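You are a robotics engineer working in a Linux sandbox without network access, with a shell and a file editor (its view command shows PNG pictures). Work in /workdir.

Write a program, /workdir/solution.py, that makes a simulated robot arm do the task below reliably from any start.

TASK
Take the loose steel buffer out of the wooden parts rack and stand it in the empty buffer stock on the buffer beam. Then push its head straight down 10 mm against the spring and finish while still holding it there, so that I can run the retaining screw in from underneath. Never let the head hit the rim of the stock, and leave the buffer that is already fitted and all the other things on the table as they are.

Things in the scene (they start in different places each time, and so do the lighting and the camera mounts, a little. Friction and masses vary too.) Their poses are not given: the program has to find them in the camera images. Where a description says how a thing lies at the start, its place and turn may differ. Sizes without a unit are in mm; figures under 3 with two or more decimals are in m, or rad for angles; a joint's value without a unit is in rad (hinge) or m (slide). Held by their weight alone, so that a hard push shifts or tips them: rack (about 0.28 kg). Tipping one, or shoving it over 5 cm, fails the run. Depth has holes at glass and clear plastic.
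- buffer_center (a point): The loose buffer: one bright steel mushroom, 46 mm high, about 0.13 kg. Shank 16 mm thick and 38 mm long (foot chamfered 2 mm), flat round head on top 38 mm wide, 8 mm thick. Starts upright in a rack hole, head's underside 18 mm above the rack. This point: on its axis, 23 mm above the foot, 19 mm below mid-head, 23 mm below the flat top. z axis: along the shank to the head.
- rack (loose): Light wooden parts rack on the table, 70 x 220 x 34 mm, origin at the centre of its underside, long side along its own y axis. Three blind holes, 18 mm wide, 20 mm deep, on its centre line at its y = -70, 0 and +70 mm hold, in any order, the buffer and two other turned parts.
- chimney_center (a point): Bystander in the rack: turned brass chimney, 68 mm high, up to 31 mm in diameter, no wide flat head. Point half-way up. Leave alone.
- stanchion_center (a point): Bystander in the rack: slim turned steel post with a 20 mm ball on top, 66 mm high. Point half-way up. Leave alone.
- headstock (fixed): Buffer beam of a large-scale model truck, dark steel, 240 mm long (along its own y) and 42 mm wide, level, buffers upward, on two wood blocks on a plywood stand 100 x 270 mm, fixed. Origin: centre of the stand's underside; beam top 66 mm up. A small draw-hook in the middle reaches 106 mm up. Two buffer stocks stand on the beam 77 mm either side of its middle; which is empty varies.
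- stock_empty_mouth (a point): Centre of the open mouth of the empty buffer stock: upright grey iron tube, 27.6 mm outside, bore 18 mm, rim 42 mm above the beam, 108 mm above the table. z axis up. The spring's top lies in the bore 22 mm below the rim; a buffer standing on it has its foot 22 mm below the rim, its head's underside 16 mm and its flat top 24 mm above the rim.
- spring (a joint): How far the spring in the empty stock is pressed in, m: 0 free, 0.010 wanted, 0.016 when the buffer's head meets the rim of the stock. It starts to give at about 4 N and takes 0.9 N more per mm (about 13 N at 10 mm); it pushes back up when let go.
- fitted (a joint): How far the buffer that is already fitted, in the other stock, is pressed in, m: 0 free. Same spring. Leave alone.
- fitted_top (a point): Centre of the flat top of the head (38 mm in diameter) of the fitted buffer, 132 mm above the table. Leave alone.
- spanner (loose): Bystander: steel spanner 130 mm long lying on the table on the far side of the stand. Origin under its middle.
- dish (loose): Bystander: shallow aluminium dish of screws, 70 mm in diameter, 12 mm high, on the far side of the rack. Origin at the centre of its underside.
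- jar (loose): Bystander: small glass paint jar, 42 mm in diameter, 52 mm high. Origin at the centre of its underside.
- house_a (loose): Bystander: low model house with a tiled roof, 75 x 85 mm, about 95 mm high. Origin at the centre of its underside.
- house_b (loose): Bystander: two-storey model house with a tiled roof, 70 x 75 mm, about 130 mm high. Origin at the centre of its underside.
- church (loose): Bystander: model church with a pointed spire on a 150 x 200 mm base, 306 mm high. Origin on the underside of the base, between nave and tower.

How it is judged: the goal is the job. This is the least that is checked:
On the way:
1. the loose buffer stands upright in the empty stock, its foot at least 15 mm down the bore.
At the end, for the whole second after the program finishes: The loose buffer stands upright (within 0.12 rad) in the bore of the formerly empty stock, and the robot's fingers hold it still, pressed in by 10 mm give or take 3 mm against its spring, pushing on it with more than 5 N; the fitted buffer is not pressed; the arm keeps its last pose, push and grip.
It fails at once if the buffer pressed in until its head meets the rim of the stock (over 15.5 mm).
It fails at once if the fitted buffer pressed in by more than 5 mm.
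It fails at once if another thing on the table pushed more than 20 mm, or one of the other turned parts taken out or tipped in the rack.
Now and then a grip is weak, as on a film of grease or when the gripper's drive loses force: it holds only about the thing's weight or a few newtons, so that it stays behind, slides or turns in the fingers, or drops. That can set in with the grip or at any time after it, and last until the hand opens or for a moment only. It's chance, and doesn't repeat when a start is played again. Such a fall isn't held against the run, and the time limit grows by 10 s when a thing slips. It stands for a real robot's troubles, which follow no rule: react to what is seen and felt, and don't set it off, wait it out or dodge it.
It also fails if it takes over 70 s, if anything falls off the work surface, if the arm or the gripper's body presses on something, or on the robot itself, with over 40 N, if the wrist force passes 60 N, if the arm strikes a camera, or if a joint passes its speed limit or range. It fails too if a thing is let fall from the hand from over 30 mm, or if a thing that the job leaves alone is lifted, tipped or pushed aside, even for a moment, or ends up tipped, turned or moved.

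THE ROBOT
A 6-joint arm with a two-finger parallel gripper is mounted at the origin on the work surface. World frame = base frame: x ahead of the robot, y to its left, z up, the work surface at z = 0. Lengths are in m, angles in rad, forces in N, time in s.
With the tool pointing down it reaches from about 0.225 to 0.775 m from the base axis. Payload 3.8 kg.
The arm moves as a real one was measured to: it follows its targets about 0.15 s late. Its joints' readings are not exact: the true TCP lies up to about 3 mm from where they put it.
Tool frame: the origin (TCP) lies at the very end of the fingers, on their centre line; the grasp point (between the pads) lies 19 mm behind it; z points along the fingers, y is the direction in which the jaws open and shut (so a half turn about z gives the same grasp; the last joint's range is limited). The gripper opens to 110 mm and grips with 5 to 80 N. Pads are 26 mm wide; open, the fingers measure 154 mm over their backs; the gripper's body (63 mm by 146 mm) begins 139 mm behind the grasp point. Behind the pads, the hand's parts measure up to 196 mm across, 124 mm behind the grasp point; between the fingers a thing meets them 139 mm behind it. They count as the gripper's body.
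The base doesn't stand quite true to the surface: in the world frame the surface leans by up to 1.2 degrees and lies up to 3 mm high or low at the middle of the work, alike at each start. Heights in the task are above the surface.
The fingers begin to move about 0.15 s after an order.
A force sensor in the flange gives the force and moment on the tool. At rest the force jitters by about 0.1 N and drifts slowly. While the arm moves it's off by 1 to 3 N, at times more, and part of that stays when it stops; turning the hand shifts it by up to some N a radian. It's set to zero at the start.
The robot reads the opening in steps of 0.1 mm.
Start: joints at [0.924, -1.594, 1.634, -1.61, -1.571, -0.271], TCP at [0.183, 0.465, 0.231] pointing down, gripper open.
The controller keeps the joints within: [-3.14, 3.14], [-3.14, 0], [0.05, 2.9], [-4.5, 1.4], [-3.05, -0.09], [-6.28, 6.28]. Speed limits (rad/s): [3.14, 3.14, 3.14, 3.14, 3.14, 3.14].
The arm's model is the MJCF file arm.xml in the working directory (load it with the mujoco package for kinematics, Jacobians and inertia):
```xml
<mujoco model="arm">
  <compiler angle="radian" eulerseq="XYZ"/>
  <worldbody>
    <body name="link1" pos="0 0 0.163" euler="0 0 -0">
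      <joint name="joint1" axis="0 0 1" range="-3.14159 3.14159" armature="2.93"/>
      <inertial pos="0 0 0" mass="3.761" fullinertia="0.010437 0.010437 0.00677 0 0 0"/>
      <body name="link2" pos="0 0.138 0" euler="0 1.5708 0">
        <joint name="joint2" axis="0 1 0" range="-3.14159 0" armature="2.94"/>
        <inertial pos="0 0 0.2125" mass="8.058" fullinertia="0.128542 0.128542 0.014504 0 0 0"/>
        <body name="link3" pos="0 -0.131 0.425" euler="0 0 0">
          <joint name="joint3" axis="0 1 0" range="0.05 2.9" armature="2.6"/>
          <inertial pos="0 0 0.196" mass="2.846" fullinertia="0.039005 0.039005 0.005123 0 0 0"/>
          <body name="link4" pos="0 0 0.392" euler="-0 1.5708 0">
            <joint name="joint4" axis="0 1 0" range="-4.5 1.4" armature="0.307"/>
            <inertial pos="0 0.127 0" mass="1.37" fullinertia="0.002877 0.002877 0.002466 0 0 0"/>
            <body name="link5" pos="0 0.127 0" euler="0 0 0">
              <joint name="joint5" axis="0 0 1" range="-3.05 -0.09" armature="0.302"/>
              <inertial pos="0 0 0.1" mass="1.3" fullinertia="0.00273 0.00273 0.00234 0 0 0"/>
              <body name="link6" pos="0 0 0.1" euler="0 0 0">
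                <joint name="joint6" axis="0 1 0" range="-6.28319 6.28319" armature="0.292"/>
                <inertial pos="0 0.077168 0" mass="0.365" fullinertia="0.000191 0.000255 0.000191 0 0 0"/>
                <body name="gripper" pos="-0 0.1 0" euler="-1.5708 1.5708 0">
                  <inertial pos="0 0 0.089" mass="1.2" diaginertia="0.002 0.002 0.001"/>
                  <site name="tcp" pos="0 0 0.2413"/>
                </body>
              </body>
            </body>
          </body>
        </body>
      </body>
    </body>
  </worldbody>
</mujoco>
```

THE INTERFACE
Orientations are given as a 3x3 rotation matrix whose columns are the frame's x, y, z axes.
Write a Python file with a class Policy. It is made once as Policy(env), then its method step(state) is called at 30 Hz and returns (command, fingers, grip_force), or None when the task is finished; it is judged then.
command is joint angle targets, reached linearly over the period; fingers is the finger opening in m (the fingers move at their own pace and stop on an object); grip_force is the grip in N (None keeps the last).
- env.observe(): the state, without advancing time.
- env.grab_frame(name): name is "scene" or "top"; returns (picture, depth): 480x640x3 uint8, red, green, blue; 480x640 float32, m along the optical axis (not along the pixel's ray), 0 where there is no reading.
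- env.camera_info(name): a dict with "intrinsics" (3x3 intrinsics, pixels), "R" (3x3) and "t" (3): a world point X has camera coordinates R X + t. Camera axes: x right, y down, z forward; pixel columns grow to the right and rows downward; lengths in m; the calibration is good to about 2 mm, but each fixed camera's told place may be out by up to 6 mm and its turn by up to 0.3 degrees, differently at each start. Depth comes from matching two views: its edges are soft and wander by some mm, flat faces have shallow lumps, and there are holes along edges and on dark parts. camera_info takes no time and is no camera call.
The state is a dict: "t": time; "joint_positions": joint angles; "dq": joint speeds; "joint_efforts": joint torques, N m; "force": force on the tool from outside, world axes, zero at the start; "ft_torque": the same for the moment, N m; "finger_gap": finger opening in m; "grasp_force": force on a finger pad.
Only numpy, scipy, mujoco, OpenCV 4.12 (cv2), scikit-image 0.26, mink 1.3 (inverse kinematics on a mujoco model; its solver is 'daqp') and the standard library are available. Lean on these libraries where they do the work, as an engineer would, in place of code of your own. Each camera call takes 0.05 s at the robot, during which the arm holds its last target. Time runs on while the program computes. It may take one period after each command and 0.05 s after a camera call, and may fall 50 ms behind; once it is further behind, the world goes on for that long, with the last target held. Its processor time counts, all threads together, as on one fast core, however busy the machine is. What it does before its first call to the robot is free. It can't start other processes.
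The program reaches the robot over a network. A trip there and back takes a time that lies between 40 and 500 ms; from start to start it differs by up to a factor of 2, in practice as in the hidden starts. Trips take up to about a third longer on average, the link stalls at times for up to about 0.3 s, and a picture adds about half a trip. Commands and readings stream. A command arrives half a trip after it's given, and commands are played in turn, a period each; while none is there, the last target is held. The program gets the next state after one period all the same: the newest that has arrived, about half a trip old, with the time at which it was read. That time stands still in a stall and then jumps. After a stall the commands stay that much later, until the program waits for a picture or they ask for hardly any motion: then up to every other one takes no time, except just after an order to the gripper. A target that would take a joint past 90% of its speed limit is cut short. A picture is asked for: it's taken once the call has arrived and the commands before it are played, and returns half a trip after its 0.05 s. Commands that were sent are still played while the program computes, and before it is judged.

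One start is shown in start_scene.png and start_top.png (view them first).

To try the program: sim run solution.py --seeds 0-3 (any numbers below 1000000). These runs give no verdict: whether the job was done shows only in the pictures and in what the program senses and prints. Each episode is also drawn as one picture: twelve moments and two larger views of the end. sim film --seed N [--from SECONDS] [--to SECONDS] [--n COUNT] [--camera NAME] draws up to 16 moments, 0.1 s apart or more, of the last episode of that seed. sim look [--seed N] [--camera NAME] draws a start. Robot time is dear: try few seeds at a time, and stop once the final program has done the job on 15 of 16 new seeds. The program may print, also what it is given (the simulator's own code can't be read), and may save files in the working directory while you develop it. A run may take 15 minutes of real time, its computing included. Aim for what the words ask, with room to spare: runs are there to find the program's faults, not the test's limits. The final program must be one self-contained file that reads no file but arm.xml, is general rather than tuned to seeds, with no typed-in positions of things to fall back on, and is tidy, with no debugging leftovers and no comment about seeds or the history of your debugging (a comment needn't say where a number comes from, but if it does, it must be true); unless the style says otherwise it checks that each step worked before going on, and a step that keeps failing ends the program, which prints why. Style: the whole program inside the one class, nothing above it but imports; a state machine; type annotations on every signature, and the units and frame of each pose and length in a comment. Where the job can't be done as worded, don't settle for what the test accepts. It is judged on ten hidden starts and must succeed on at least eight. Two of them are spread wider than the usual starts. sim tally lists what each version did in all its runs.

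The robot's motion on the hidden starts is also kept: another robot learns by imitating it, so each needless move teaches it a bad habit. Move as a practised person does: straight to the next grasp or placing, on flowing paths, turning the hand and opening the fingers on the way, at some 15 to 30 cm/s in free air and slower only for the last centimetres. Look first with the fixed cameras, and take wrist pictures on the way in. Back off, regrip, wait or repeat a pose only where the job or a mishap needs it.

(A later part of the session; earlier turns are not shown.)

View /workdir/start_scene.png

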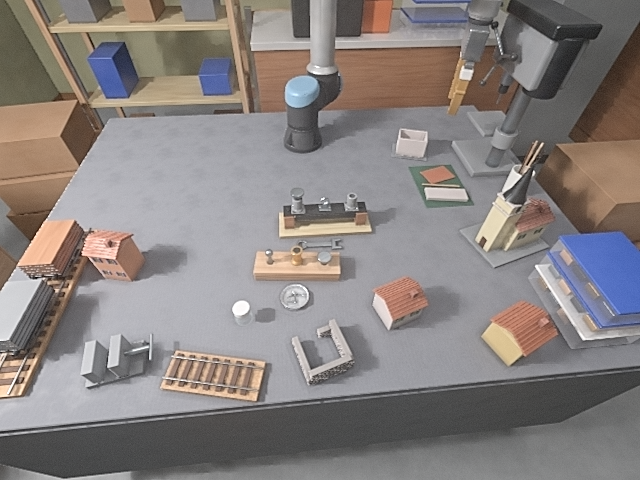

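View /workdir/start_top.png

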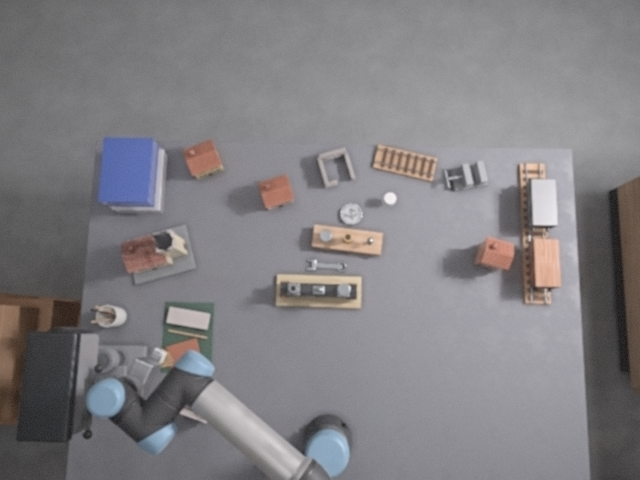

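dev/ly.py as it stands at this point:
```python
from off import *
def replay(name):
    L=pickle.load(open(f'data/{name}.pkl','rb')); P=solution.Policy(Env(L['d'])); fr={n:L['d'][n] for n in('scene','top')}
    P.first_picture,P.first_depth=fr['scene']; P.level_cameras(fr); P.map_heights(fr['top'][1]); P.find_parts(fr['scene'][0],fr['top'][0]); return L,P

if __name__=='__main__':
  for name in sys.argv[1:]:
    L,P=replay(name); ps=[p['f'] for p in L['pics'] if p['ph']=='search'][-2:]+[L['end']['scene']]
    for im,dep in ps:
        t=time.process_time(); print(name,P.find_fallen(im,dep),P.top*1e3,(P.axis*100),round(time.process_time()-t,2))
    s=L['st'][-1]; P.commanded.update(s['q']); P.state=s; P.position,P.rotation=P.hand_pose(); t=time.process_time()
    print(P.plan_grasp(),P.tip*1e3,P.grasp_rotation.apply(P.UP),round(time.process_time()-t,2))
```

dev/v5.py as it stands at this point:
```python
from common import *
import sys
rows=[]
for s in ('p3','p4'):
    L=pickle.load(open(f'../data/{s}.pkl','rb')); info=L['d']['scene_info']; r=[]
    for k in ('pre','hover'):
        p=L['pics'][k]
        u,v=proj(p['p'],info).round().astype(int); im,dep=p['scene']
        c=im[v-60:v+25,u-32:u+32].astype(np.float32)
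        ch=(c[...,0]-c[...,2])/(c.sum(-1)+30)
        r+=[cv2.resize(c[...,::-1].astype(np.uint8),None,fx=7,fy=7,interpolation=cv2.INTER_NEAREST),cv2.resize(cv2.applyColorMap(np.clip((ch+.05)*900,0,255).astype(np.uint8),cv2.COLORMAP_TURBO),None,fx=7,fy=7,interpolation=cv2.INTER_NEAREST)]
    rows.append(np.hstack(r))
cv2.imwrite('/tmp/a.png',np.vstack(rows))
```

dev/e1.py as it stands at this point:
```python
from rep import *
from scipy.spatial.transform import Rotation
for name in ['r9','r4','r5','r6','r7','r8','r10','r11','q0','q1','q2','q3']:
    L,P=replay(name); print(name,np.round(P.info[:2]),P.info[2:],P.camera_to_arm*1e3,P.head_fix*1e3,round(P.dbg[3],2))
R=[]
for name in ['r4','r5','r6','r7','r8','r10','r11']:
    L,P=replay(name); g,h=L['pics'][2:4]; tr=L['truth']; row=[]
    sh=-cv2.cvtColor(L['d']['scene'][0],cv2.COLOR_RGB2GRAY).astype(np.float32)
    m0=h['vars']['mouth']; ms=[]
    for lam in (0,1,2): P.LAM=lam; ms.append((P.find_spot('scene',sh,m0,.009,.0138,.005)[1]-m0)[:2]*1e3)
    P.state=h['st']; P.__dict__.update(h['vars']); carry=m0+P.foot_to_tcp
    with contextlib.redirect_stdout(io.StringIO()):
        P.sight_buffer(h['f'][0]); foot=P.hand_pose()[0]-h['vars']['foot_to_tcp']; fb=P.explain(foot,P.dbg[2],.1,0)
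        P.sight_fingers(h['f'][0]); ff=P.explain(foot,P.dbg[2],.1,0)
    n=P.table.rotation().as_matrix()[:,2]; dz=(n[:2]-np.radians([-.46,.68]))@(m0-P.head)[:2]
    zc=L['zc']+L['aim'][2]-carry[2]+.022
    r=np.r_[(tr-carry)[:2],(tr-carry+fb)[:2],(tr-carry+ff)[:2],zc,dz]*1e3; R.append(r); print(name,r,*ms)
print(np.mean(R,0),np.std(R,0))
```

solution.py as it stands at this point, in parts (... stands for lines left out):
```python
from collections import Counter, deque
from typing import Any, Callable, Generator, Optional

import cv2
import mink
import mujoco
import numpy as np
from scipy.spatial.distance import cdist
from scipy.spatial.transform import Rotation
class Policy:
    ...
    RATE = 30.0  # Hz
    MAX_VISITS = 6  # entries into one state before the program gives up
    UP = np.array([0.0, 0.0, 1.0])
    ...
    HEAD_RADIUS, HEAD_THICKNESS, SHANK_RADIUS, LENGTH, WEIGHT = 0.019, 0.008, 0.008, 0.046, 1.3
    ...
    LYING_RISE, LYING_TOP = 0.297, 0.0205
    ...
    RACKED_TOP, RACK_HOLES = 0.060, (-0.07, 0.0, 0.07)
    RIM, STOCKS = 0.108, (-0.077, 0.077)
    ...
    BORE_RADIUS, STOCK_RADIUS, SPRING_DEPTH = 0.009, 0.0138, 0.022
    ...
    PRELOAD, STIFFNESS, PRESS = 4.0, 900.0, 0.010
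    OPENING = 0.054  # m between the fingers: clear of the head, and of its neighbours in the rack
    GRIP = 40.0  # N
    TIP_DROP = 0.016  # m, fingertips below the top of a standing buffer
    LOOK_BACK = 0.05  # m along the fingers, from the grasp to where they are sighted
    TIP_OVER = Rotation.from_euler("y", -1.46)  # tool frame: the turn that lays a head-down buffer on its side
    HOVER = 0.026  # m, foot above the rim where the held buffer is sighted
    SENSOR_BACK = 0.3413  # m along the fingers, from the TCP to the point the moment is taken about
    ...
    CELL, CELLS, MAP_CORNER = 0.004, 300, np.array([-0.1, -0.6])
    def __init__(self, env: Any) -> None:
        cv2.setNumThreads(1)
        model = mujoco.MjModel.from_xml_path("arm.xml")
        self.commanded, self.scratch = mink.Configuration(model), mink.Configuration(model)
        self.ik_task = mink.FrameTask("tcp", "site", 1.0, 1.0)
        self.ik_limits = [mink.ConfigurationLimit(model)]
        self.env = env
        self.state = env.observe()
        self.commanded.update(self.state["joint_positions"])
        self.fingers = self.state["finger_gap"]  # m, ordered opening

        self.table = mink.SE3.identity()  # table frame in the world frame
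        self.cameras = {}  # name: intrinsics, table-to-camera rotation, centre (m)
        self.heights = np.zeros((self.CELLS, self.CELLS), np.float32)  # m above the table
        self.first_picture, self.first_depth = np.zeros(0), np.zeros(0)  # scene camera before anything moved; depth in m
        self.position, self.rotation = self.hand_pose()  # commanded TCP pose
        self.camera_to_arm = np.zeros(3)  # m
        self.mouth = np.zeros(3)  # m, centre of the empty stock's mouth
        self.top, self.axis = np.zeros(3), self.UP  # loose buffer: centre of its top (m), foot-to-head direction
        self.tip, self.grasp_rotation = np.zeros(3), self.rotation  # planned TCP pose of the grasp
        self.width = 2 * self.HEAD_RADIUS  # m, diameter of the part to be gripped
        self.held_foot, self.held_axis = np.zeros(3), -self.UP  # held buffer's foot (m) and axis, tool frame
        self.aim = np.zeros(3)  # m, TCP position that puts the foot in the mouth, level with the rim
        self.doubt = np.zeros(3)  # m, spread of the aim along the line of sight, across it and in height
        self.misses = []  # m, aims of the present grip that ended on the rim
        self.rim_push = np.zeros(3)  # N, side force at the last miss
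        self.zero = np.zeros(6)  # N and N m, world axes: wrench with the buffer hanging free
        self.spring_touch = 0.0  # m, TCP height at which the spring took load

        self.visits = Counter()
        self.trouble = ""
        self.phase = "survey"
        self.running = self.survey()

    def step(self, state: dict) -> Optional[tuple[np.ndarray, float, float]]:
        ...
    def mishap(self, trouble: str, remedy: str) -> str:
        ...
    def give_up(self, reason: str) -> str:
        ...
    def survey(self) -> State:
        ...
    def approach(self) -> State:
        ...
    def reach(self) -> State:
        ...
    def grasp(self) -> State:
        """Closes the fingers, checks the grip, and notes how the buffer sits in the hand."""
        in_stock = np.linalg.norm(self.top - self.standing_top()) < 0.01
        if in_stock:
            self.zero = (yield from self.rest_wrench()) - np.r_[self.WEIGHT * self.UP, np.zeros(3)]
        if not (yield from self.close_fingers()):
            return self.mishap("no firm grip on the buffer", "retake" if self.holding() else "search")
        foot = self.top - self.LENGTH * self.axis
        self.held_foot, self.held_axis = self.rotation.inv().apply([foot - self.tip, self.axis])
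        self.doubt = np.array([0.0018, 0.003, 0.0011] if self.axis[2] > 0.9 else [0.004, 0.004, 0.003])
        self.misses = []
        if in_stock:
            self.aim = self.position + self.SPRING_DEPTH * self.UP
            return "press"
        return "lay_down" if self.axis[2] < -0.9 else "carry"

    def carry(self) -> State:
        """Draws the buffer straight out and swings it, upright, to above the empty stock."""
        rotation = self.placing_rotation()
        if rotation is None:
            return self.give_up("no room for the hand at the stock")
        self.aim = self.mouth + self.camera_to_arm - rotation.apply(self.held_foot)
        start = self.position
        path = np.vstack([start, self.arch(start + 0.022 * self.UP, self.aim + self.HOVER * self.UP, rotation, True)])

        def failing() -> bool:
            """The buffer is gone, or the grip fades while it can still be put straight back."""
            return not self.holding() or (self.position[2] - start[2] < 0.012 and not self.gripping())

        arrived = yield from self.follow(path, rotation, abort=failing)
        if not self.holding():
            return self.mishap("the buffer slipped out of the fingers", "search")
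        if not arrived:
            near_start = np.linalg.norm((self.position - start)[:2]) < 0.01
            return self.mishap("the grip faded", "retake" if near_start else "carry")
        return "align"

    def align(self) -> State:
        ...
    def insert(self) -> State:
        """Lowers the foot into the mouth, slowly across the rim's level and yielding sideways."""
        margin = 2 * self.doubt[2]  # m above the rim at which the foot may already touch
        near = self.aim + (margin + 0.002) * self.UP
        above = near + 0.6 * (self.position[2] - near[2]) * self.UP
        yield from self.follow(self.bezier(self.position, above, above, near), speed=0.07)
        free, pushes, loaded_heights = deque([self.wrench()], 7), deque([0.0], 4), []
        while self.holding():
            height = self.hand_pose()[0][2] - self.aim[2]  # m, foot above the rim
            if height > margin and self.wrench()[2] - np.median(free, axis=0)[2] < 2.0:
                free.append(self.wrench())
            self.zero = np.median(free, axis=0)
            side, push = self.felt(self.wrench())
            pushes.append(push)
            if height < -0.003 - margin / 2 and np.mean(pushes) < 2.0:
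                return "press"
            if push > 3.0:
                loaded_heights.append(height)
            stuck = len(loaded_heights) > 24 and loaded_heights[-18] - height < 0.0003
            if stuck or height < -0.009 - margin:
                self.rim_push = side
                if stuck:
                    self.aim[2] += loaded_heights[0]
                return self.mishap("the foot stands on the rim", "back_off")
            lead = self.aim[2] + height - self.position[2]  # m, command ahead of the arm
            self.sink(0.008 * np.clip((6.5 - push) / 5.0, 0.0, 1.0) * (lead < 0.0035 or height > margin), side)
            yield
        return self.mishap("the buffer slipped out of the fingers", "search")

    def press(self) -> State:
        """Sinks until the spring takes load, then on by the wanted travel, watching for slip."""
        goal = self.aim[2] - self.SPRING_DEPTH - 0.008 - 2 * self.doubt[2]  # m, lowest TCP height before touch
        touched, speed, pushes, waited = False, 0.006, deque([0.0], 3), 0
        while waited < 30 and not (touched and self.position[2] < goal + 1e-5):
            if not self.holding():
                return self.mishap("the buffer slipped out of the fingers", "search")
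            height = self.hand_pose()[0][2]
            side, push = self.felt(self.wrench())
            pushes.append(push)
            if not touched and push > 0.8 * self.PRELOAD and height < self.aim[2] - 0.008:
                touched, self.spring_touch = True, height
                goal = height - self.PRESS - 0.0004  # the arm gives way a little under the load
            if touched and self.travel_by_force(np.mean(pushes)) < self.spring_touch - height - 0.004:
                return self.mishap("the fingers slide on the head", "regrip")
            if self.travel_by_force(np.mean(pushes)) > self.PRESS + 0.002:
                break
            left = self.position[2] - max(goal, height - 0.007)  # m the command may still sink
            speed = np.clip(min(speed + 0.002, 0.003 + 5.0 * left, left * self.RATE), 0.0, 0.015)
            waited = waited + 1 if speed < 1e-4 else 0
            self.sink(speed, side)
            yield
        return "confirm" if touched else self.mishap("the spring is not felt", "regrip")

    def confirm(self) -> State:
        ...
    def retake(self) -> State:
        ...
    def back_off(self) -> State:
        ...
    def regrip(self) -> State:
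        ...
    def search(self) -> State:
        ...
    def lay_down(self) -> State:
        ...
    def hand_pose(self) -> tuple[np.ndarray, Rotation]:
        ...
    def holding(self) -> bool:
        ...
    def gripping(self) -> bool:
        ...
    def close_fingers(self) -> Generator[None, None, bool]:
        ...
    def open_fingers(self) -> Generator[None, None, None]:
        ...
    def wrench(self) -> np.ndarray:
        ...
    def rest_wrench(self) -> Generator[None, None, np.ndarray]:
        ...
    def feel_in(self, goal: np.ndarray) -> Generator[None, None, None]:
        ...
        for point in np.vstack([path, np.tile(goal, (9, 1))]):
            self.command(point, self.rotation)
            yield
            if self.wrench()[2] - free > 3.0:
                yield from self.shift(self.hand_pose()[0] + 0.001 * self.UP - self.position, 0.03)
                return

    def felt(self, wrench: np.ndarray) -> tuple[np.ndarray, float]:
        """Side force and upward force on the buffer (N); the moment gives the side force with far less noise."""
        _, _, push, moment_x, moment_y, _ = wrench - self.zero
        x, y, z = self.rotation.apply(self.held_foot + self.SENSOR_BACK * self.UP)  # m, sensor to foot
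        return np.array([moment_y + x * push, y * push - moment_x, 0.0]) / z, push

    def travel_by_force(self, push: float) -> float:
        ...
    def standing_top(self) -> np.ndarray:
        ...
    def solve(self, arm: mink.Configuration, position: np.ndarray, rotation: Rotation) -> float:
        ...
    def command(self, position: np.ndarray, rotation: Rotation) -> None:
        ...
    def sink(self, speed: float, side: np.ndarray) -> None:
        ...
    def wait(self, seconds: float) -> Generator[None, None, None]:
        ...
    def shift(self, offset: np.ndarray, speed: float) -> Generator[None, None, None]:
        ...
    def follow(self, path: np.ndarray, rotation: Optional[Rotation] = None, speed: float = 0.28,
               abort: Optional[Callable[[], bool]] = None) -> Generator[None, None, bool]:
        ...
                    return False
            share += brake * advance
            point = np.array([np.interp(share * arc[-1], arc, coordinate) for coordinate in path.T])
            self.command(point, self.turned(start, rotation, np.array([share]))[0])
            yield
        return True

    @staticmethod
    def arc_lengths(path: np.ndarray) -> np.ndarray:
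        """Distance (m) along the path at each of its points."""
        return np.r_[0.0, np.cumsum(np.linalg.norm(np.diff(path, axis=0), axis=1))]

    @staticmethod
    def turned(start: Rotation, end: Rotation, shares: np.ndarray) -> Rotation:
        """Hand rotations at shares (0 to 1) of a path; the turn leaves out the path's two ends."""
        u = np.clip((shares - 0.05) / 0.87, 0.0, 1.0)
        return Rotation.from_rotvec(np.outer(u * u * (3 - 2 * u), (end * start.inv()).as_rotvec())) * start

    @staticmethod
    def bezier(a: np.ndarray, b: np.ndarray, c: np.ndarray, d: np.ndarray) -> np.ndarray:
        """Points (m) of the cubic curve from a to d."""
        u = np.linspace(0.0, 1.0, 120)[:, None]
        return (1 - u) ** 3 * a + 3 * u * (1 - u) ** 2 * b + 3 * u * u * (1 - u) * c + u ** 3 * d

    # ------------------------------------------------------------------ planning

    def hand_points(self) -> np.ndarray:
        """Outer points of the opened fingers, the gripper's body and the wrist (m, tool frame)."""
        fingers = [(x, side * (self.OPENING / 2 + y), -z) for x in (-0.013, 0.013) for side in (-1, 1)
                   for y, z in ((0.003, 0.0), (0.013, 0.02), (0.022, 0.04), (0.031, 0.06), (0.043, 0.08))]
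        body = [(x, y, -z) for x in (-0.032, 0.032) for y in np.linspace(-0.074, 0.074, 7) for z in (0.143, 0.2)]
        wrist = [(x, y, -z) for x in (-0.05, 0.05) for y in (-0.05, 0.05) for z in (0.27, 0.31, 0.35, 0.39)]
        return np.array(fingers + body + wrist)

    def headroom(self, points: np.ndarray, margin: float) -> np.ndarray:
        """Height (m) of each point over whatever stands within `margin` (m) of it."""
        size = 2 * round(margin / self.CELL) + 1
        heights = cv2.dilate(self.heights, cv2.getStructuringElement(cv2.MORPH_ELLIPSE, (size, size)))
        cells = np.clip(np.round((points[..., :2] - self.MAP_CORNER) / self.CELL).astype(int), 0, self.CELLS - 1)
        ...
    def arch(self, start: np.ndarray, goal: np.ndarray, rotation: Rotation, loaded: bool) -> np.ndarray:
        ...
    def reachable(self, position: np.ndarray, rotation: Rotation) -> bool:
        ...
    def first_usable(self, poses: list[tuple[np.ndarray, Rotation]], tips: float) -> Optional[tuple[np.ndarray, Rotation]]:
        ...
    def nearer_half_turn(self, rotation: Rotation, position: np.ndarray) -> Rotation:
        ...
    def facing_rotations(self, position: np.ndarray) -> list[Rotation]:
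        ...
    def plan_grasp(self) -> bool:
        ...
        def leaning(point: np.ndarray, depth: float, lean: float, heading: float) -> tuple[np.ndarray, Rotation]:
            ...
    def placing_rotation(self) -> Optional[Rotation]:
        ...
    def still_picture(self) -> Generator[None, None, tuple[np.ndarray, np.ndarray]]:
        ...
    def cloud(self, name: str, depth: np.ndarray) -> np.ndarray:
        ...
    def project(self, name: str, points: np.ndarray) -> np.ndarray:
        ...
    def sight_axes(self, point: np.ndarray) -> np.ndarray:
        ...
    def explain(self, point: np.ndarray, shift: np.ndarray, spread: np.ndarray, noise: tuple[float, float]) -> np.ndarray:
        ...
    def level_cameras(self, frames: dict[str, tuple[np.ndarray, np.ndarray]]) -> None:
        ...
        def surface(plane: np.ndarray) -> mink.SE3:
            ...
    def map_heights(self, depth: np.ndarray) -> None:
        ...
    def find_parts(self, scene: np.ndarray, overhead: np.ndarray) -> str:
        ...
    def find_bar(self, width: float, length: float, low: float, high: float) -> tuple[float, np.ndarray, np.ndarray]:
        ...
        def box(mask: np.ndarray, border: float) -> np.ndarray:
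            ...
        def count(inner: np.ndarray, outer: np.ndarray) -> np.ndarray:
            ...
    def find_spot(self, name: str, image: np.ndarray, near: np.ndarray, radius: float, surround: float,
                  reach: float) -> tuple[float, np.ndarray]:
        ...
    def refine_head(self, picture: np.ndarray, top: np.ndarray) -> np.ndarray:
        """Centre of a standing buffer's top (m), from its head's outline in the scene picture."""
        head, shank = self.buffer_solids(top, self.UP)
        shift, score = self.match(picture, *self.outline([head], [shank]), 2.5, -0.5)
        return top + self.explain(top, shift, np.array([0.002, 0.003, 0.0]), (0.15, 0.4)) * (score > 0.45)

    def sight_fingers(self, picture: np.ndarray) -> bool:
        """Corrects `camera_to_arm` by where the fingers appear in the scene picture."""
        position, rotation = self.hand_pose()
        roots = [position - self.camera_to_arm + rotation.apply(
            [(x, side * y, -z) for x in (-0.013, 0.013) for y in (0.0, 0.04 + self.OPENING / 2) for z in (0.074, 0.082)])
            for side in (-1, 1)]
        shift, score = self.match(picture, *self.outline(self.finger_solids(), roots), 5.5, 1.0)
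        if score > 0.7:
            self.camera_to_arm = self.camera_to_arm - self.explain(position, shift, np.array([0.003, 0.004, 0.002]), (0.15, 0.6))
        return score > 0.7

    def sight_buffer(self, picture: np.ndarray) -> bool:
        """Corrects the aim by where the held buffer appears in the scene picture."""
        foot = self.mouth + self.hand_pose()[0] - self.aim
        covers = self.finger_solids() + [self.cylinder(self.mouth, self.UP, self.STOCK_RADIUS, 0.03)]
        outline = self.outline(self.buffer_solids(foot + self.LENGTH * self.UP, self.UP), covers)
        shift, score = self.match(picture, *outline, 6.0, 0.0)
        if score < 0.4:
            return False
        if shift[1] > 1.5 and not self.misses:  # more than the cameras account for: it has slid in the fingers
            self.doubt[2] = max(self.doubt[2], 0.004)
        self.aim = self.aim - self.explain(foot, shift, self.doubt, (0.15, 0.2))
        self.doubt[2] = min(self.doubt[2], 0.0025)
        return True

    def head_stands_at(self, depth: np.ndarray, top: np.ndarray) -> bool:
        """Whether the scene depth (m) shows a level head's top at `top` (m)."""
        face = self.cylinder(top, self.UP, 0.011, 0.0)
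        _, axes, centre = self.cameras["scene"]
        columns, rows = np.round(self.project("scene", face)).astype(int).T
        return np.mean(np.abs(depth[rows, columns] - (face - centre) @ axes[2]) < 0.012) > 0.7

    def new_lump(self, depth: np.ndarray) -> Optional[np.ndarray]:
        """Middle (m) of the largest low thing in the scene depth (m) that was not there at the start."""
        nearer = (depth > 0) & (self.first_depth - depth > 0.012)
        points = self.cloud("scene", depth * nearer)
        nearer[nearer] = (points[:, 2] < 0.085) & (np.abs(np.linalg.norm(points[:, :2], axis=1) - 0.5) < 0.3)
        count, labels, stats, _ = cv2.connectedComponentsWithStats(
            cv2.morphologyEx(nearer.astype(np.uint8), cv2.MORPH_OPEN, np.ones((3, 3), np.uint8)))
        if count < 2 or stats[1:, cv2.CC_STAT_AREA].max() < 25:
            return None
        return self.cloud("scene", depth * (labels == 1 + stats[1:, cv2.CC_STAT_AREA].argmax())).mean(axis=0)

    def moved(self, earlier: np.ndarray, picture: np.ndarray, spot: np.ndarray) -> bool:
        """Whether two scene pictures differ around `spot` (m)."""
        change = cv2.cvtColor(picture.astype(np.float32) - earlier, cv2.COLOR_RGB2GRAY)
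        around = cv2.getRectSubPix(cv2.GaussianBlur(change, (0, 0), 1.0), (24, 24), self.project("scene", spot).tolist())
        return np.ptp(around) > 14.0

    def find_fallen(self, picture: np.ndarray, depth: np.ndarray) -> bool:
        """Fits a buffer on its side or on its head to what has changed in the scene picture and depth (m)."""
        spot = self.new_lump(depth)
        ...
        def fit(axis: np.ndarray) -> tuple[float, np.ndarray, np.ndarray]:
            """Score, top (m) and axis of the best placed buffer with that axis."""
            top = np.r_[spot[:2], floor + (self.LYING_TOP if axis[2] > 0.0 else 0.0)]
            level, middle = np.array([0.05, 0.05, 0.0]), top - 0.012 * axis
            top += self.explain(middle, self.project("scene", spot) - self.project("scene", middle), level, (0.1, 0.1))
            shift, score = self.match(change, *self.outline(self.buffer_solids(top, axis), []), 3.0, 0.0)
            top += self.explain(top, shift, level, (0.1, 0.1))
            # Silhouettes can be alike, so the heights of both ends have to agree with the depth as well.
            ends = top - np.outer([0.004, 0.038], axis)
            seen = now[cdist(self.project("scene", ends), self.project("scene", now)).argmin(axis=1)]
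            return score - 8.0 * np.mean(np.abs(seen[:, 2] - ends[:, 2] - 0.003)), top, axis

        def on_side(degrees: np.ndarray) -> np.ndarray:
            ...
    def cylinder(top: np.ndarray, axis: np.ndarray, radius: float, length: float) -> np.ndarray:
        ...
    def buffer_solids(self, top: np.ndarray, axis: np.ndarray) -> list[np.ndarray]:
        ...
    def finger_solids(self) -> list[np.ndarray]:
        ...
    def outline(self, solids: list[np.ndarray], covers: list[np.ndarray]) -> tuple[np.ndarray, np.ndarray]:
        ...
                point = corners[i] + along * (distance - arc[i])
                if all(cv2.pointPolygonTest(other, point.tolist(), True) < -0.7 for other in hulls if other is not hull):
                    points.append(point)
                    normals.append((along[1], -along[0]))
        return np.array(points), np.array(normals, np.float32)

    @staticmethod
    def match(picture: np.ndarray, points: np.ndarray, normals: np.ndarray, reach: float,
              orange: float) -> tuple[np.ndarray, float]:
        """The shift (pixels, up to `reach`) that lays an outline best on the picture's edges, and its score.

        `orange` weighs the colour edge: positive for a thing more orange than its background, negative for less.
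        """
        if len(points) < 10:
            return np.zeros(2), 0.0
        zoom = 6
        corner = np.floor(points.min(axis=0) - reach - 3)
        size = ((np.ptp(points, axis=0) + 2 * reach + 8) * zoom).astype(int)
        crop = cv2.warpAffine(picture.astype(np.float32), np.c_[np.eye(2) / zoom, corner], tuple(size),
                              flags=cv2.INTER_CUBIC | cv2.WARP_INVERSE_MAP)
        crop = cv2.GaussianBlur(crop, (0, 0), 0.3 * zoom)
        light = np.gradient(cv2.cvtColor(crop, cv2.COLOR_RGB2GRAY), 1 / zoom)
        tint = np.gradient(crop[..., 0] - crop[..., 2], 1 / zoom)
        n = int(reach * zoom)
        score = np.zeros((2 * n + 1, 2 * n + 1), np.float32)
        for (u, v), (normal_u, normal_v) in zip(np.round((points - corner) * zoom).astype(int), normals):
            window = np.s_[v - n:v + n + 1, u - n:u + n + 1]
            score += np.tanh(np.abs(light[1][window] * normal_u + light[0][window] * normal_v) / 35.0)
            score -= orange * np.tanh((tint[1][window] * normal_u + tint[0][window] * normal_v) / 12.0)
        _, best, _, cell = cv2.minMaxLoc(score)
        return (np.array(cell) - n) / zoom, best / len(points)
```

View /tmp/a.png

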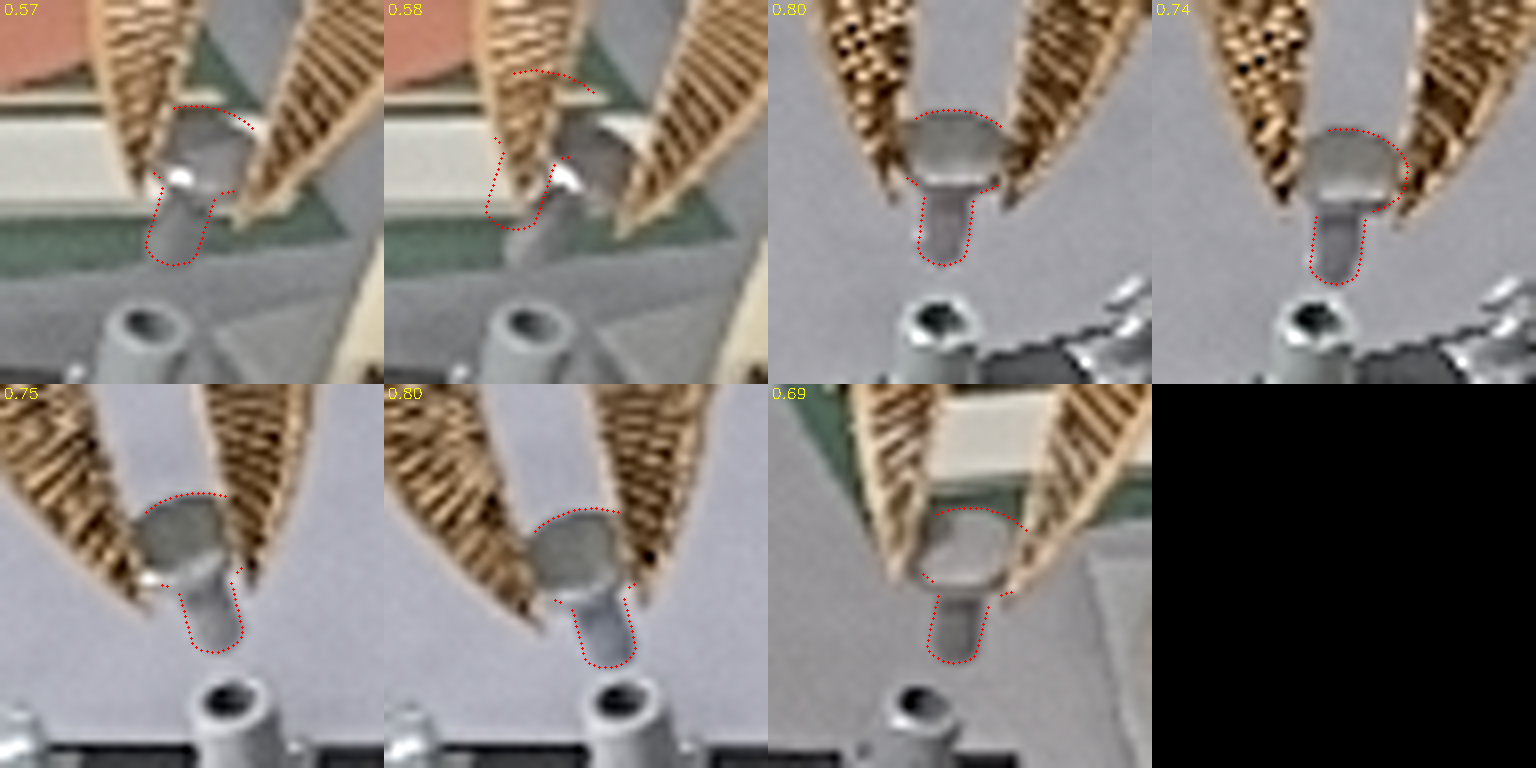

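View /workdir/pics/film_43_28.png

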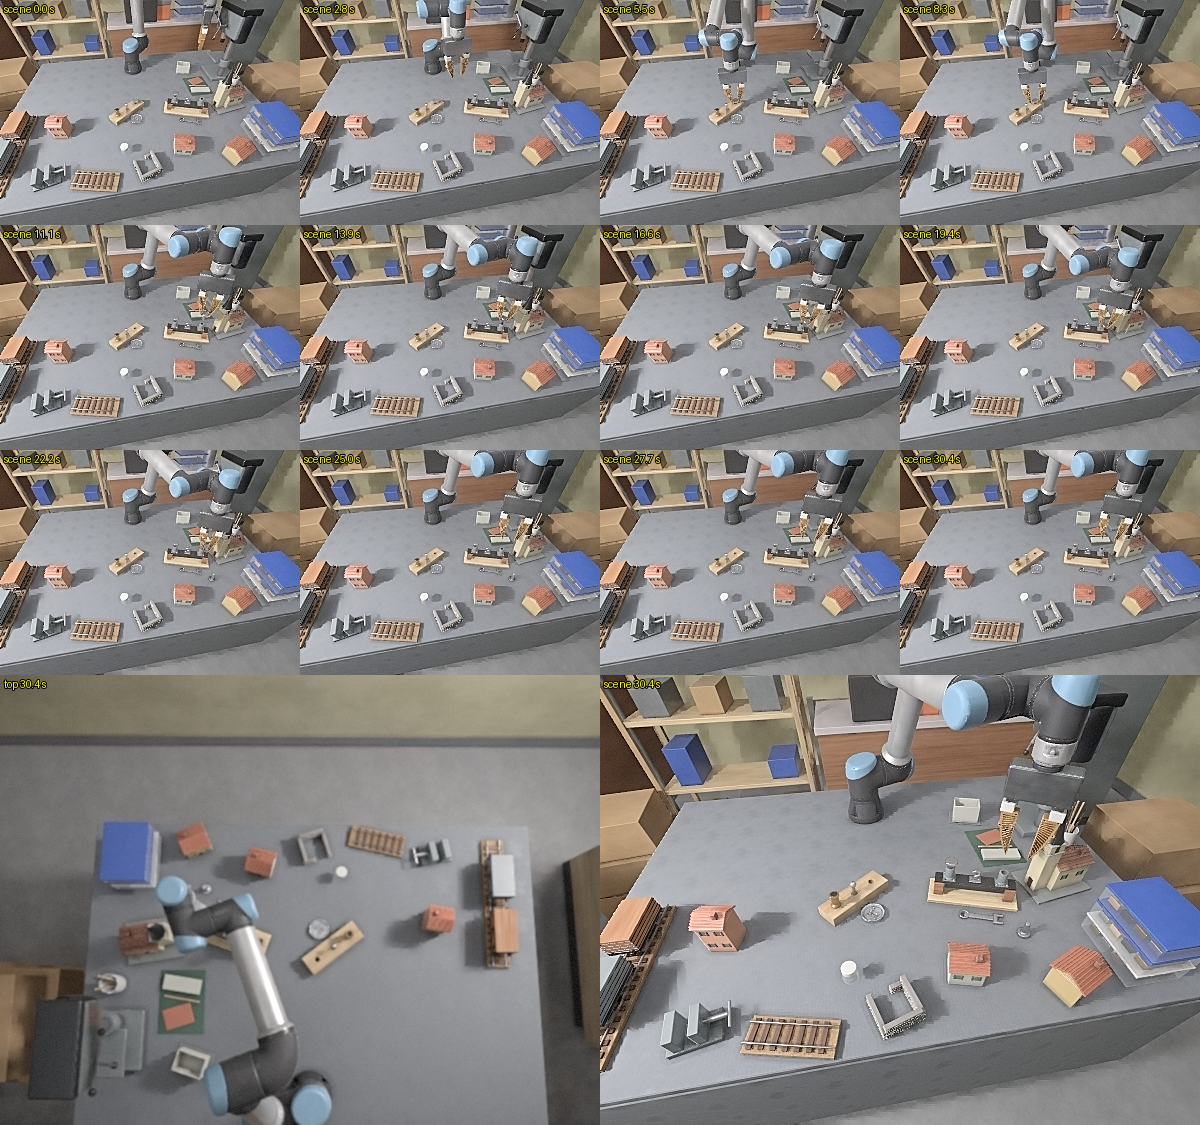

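```bash
cd /workdir; cat > dev/d.py <<'E'
from ly import *
import glob
for f in sorted(glob.glob('data/[qrtdewmf][0-9]*.pkl')):
    L=pickle.load(open(f,'rb')); S=L['st']; o=[]
    for i in range(1,len(S)-14):
        if S[i]['grasp_force']>30 and S[i-1]['grasp_force']<=30 and S[i-5]['finger_gap']>.037:
            t0=S[i-6]['ft_torque']; o.append((round(S[i]['t'],1),round(S[i+2]['finger_gap']*1e3,1),round(S[i+14]['finger_gap']*1e3,1),round(S[i+14]['grasp_force']),round(max(np.linalg.norm(s['ft_torque']-t0) for s in S[i-4:i+3])/.35,1)))
    print(f[5:-4],[tuple(map(float,x)) for x in o])
L,P=replay('f28'); im,dep=L['end']['scene']; print(P.new_lump(dep)*1e3)
m=P.match; sc=[]; P.match=lambda *a:(lambda r:(sc.append(r[1]),r)[1])(m(*a)); print(P.find_fallen(im,dep),P.top*1e3,P.axis,np.round(np.array(sc)*100))
v=np.hstack([im[120:330,330:540,::-1],cv2.applyColorMap(np.clip((P.first_depth-dep)[120:330,330:540]*(dep[120:330,330:540]>0)/.04*255,0,255).astype(np.uint8),cv2.COLORMAP_TURBO)]); cv2.imwrite('/tmp/a.png',cv2.resize(v,None,fx=4,fy=4,interpolation=cv2.INTER_NEAREST))
E
python dev/d.py
```

View /tmp/a.png

```text
d20 [(5.1, 33.1, 33.1, 40.0, 0.7)]
d21 [(5.7, 33.1, 33.1, 40.0, 2.7)]
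d22 [(5.3, 33.1, 33.1, 40.0, 0.3)]
d23 [(5.9, 33.2, 33.2, 40.0, 0.8)]
e20 [(5.1, 33.1, 33.1, 40.0, 0.7), (13.6, 12.3, 12.3, 40.0, 0.5), (24.2, 33.1, 33.1, 40.0, 4.4)]
e21 [(5.5, 33.1, 33.1, 40.0, 1.9), (15.3, 32.9, 32.9, 40.0, 3.2), (26.1, 33.0, 33.0, 40.0, 2.1), (30.3, 33.0, 33.0, 40.0, 3.3)]
e22 [(5.4, 33.1, 33.1, 40.0, 0.1), (15.3, 33.0, 33.0, 40.0, 1.0)]
e23 [(5.9, 33.2, 35.2, 4.0, 0.8)]
f28 [(5.1, 33.1, 35.3, 5.0, 2.9), (6.8, 33.1, 34.1, 8.0, 1.4), (8.5, 29.0, 29.0, 40.0, 2.2)]
m26 [(5.5, 33.1, 33.1, 40.0, 0.7)]
m27 [(4.7, 33.1, 29.1, 38.0, 1.1), (17.5, 29.0, 29.0, 40.0, 1.4)]
q0 [(5.1, 33.2, 33.2, 40.0, 1.8)]
q1 [(4.8, 33.2, 33.2, 40.0, 1.2)]
q2 [(5.9, 33.1, 33.1, 40.0, 3.1)]
q3 [(4.5, 33.1, 33.1, 40.0, 0.7)]
r10 [(6.0, 33.1, 33.1, 40.0, 0.7)]
r11 [(6.1, 33.1, 33.1, 40.0, 0.8)]
r4 [(5.8, 33.1, 33.1, 40.0, 0.8)]
r5 [(4.8, 33.1, 29.5, 40.0, 0.7)]
r6 [(5.9, 33.1, 33.1, 40.0, 1.9)]
r7 [(4.9, 33.1, 33.1, 40.0, 1.1)]
r8 [(5.5, 33.2, 33.2, 40.0, 1.7)]
r9 [(4.3, 32.7, 32.7, 40.0, 1.4)]
t0 [(5.2, 33.2, 33.2, 40.0, 0.6)]
t1 [(5.1, 33.2, 33.2, 40.0, 0.5)]
w24 [(4.8, 33.1, 33.1, 40.0, 0.2), (14.4, 33.1, 33.1, 40.0, 0.2)]
w25 [(5.5, 33.1, 32.2, 17.0, 0.4), (7.1, 29.0, 29.0, 40.0, 1.1), (16.5, 28.9, 34.1, 8.0, 0.1), (18.7, 28.9, 28.9, 41.0, 0.2)]
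Traceback (most recent call last):
  File "/workdir/dev/d.py", line 9, in <module>
    L,P=replay('f28'); im,dep=L['end']['scene']; print(P.new_lump(dep)*1e3)
                                                       ~~~~~~~~~~~~~~~^~~~
TypeError: unsupported operand type(s) for *: 'NoneType' and 'float'
```

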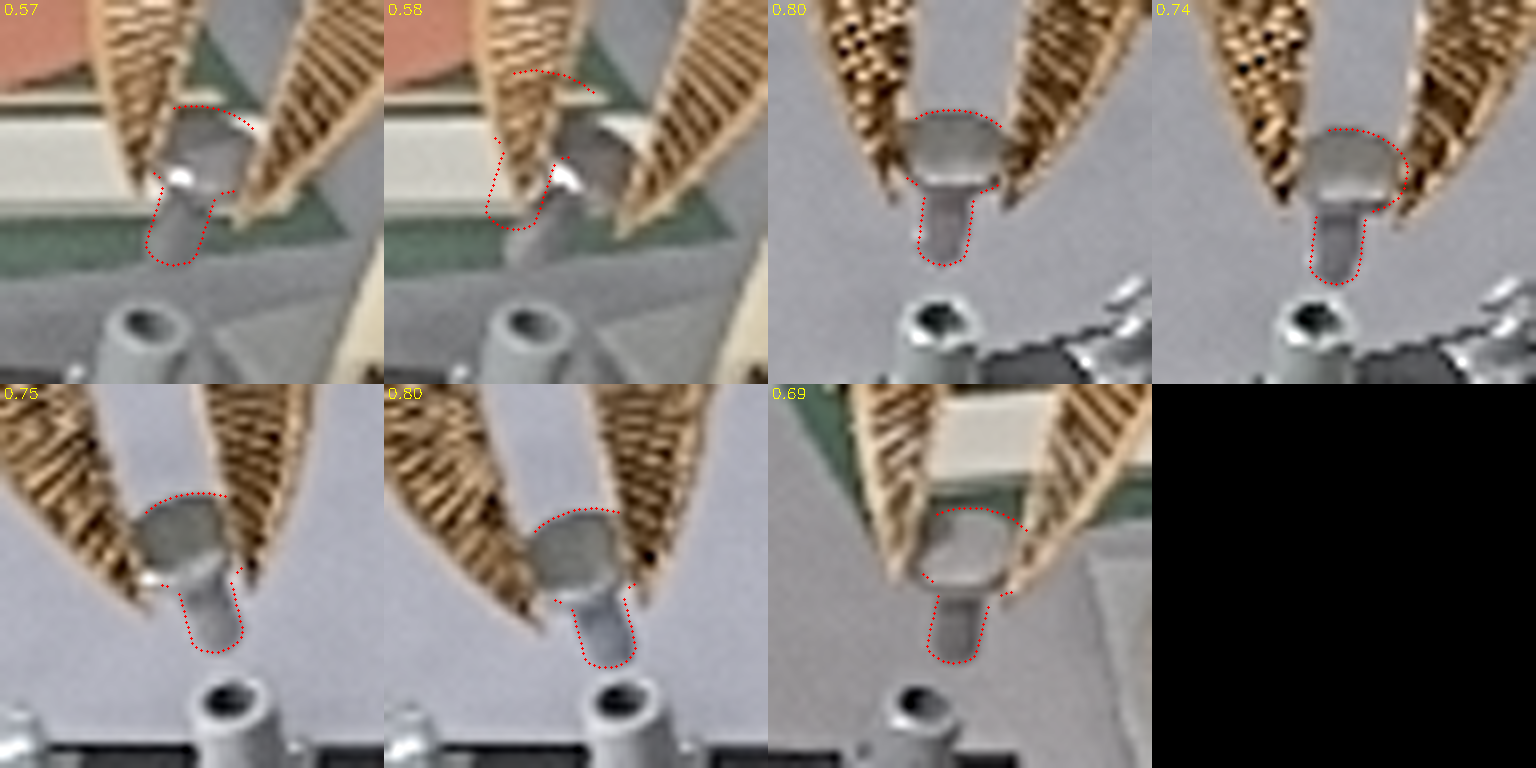

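```bash
cd /workdir; python - <<'E'
s=open('solution.py').read()
def rep(a,b):
    global s
    assert s.count(a)==1,(s.count(a),a); s=s.replace(a,b)
def block(a,b,new):
    global s
    i=s.index(a); j=s.index(b,i); s=s[:i]+new+s[j:]
block('    def sight_buffer(','    def head_stands_at','''    def sight_buffer(self, picture: np.ndarray) -> bool:
        """Corrects the aim, and the hand's rotation if the buffer has turned in the fingers, from the scene picture."""
        lever = self.LENGTH - self.HEAD_THICKNESS / 2  # m, from the foot to where the pads hold the head
        foot = self.mouth + self.hand_pose()[0] - self.aim
        covers = self.finger_solids() + [self.cylinder(self.mouth, self.UP, self.STOCK_RADIUS, 0.03)]
        views = [picture, picture.astype(np.float32) - self.first_picture]

        @cache
        def fit(x: int, y: int) -> tuple[float, np.ndarray, Rotation]:
            """Score, shift (pixels) and tilt of a buffer tilted by x and y steps."""
            tilt = Rotation.from_rotvec([0.11 * x, 0.11 * y, 0.0])
            top = foot + lever * self.UP + tilt.apply(self.HEAD_THICKNESS / 2 * self.UP)
            outline = self.outline(self.buffer_solids(top, tilt.apply(self.UP)), covers)
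            shift, score = self.match(views, *outline, 6.0, 0.0)
            return score - 0.025 * np.hypot(x, y) - 0.02 * bool(x or y), shift, tilt

        steps, last = (0, 0), None
        while steps != last:
            last = steps
            steps = max(((last[0] + i, last[1] + j) for i, j in ((0, 0), (1, 0), (-1, 0), (0, 1), (0, -1), (2, 0), (-2, 0), (0, 2), (0, -2))),
                        key=lambda step: fit(*step)[0])
        score, shift, tilt = fit(*steps)
        self.dbg = (picture, self.outline(self.buffer_solids(foot + lever * self.UP + tilt.apply(0.004 * self.UP), tilt.apply(self.UP)), covers)[0], shift, score); self.steps = steps
        if score < 0.3:
            return False
        if shift[1] > 1.5 and not self.misses:  # more than the cameras account for: it has slid in the fingers
            self.doubt[2] = max(self.doubt[2], 0.004)
        # Standing the buffer upright again turns the hand about the head, so the foot returns to below it.
        head = self.rotation.apply(self.held_foot) + lever * self.UP  # m, from the TCP
        self.aim = self.aim - self.explain(foot, shift, self.doubt, (0.15, 0.2)) + head - tilt.inv().apply(head)
        self.aim_rotation = tilt.inv() * self.rotation
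        self.held_foot = self.aim_rotation.inv().apply(tilt.inv().apply(head) - lever * self.UP)
        self.doubt[2] = min(self.doubt[2], 0.0025)
        return True

''')
block('    @staticmethod\n    def match(','        n = int(reach * zoom)','''    @staticmethod
    def match(views: list[np.ndarray], points: np.ndarray, normals: np.ndarray, reach: float,
              orange: float) -> tuple[np.ndarray, float]:
        """The shift (pixels, up to `reach`) that lays an outline best on edges that all views show, and its score.

        `orange` weighs the first view's colour edge: positive for a thing more orange than its background.
        """
        if len(points) < 10:
            return np.zeros(2), 0.0
        zoom = 6
        corner = np.floor(points.min(axis=0) - reach - 3)
        size = ((np.ptp(points, axis=0) + 2 * reach + 8) * zoom).astype(int)

        def slopes(image: np.ndarray) -> np.ndarray:
            """Gradient (per pixel, along columns and rows) of the enlarged image around the outline."""
            crop = cv2.warpAffine(image.astype(np.float32), np.c_[np.eye(2) / zoom, corner], tuple(size),
                                  flags=cv2.INTER_CUBIC | cv2.WARP_INVERSE_MAP)
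            return np.array(np.gradient(cv2.GaussianBlur(crop, (0, 0), 0.3 * zoom), 1 / zoom)[::-1])

        light = np.array([slopes(cv2.cvtColor(view, cv2.COLOR_RGB2GRAY)) for view in views])
        tint = slopes(views[0][..., 0].astype(np.float32) - views[0][..., 2])
''')
i=s.index('        n = int(reach * zoom)')
s=s[:i]+'''        n = int(reach * zoom)
        score = -0.005 * np.sum((np.mgrid[-n:n + 1, -n:n + 1] / zoom) ** 2, axis=0)  # small shifts are likelier
        for (u, v), (normal_u, normal_v) in zip(np.round((points - corner) * zoom).astype(int), normals):
            window = np.s_[..., v - n:v + n + 1, u - n:u + n + 1]
            edge = np.abs(light[:, 0][window] * normal_u + light[:, 1][window] * normal_v).min(axis=0)
            colour_edge = tint[0][window] * normal_u + tint[1][window] * normal_v
            score += (np.tanh(edge / 35.0) - orange * np.tanh(colour_edge / 12.0)) / len(points)
        _, best, _, cell = cv2.minMaxLoc(score)
        return (np.array(cell) - n) / zoom, best
'''
rep("self.match(picture, *self.outline([head]","self.match([picture], *self.outline([head]")
rep("self.match(picture, *self.outline(self.finger","self.match([picture], *self.outline(self.finger")
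rep("self.match(change,","self.match([change],")
rep("from typing","from functools import cache\nfrom typing")
rep("        self.aim = np.zeros(3)  # m, TCP position that puts the foot in the mouth, level with the rim\n","        self.aim, self.aim_rotation = np.zeros(3), self.rotation  # TCP pose (m) with the foot in the mouth, at the rim's level\n")
rep("        self.aim = self.mouth + self.camera_to_arm - rotation.apply(self.held_foot)\n","        self.aim, self.aim_rotation = self.mouth + self.camera_to_arm - rotation.apply(self.held_foot), rotation\n")
rep("self.aim = self.position + self.SPRING_DEPTH * self.UP","self.aim, self.aim_rotation = self.position + self.SPRING_DEPTH * self.UP, self.rotation")
rep("above, above, near), speed=0.07)","above, above, near), self.aim_rotation, 0.07)")
rep('''        return "confirm" if touched else self.mishap("the spring is not felt", "regrip")
''','''        if touched:
            return "confirm"
        return self.mishap("the spring is not felt", "regrip" if (yield from self.in_bore()) else "back_off")
''')
rep('''    def felt(self''','''    def in_bore(self) -> Generator[None, None, bool]:
        """Whether the shank meets a wall on both sides, so that it is safe to let go."""
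        jaws, forces = self.rotation.apply([0.0, 1.0, 0.0]), []
        for offset in (0.0025, -0.005):
            yield from self.shift(offset * jaws, 0.015)
            forces.append(self.felt((yield from self.rest_wrench()))[0] @ jaws)
        yield from self.shift(0.0025 * jaws, 0.015)
        return forces[0] < -0.4 and forces[1] > 0.4

    def felt(self''')
rep("- 0.5) < 0.3)","- 0.55) < 0.35)")
open('solution.py','w').write(s)
t=open('dev/log_tail.py').read()
a=t.index("    def match("); b=t.index("    def step(")
t=t[:a]+'''    def sight_buffer(s,p):
        r=super().sight_buffer(p); print('  buffer',s.steps,s.dbg[2],round(s.dbg[3],2)); s.log['m'].append(s.dbg); return r
'''+t[b:]; open('dev/log_tail.py','w').write(t)
E
cat > dev/sb.py <<'E'
from ly import *
import glob
from scipy.spatial.transform import Rotation
T=[];E=[]
for f in sorted(glob.glob('data/[rtewmf][0-9]*.pkl')):
    n=f[5:-4]
    if n=='r9': continue
    L,P=replay(n); k=0
    for p in L['pics']:
        if p['ph']!='align': continue
        v=p['vars']; P.state=p['st']; P.__dict__.update(v); P.misses=[0]*k; k+=1
        if 'aim' not in v: P.aim=v['mouth']+v['foot_to_tcp']; P.held_foot=np.array([0,0,.03]); P.doubt=np.array([.0018,.003,.0011])
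        t=time.process_time(); ok=P.sight_buffer(p['f'][0]); print(n,ok,P.steps,P.dbg[2],round(P.dbg[3],2),round(time.process_time()-t,2),(L['truth']-P.aim)[:2]*1e3 if 'truth' in L else '')
        T.append(tile(P.dbg,20,6))
sheet(T,7)
E
python dev/sb.py
```

View /tmp/a.png

```text
e20 True (0, 0) [1.  1.3] 0.66 0.11 
e21 True (0, 0) [1.5 1. ] 0.63 0.1 
e22 True (0, 0) [ 0.2 -0.5] 0.35 0.1 
e23 True (0, 0) [-0.5  0. ] 0.75 0.1 
f28 True (0, 0) [ 0.2 -0.3] 0.49 0.1 
f28 True (-2, 1) [0.3 0.5] 0.42 0.24 
m26 True (0, 0) [-0.8 -0.7] 0.78 0.15 
m26 True (0, 0) [1.2 1.5] 0.72 0.15 
m27 True (0, 0) [ 0.3 -0.5] 0.73 0.1 
m27 True (0, 0) [0.5 1.3] 0.76 0.1 
r10 True (0, 0) [-1.2 -0.3] 0.76 0.11 [-1.5  0.5]
r11 True (0, 0) [-1.3  0. ] 0.69 0.13 [0.1 1.1]
r4 True (0, 0) [-1.   0.2] 0.81 0.1 [-0.9  1.8]
r5 True (0, 0) [0.3 0. ] 0.88 0.1 [1.9 0.7]
r6 True (0, 0) [ 1.2 -0.5] 0.6 0.1 [1.4 1.5]
r7 True (0, 0) [ 0.  -0.5] 0.82 0.1 [-0.6  0.6]
r8 True (0, 0) [-0.3  0.5] 0.69 0.1 [0.2 1.8]
t0 True (0, 0) [-0.5  0.3] 0.66 0.1 
t1 True (0, 0) [ 0.3 -0.7] 0.93 0.12 
w24 True (0, 0) [0.7 0.3] 0.79 0.11 
w25 True (0, 0) [-0.7 -0.2] 0.81 0.1
```

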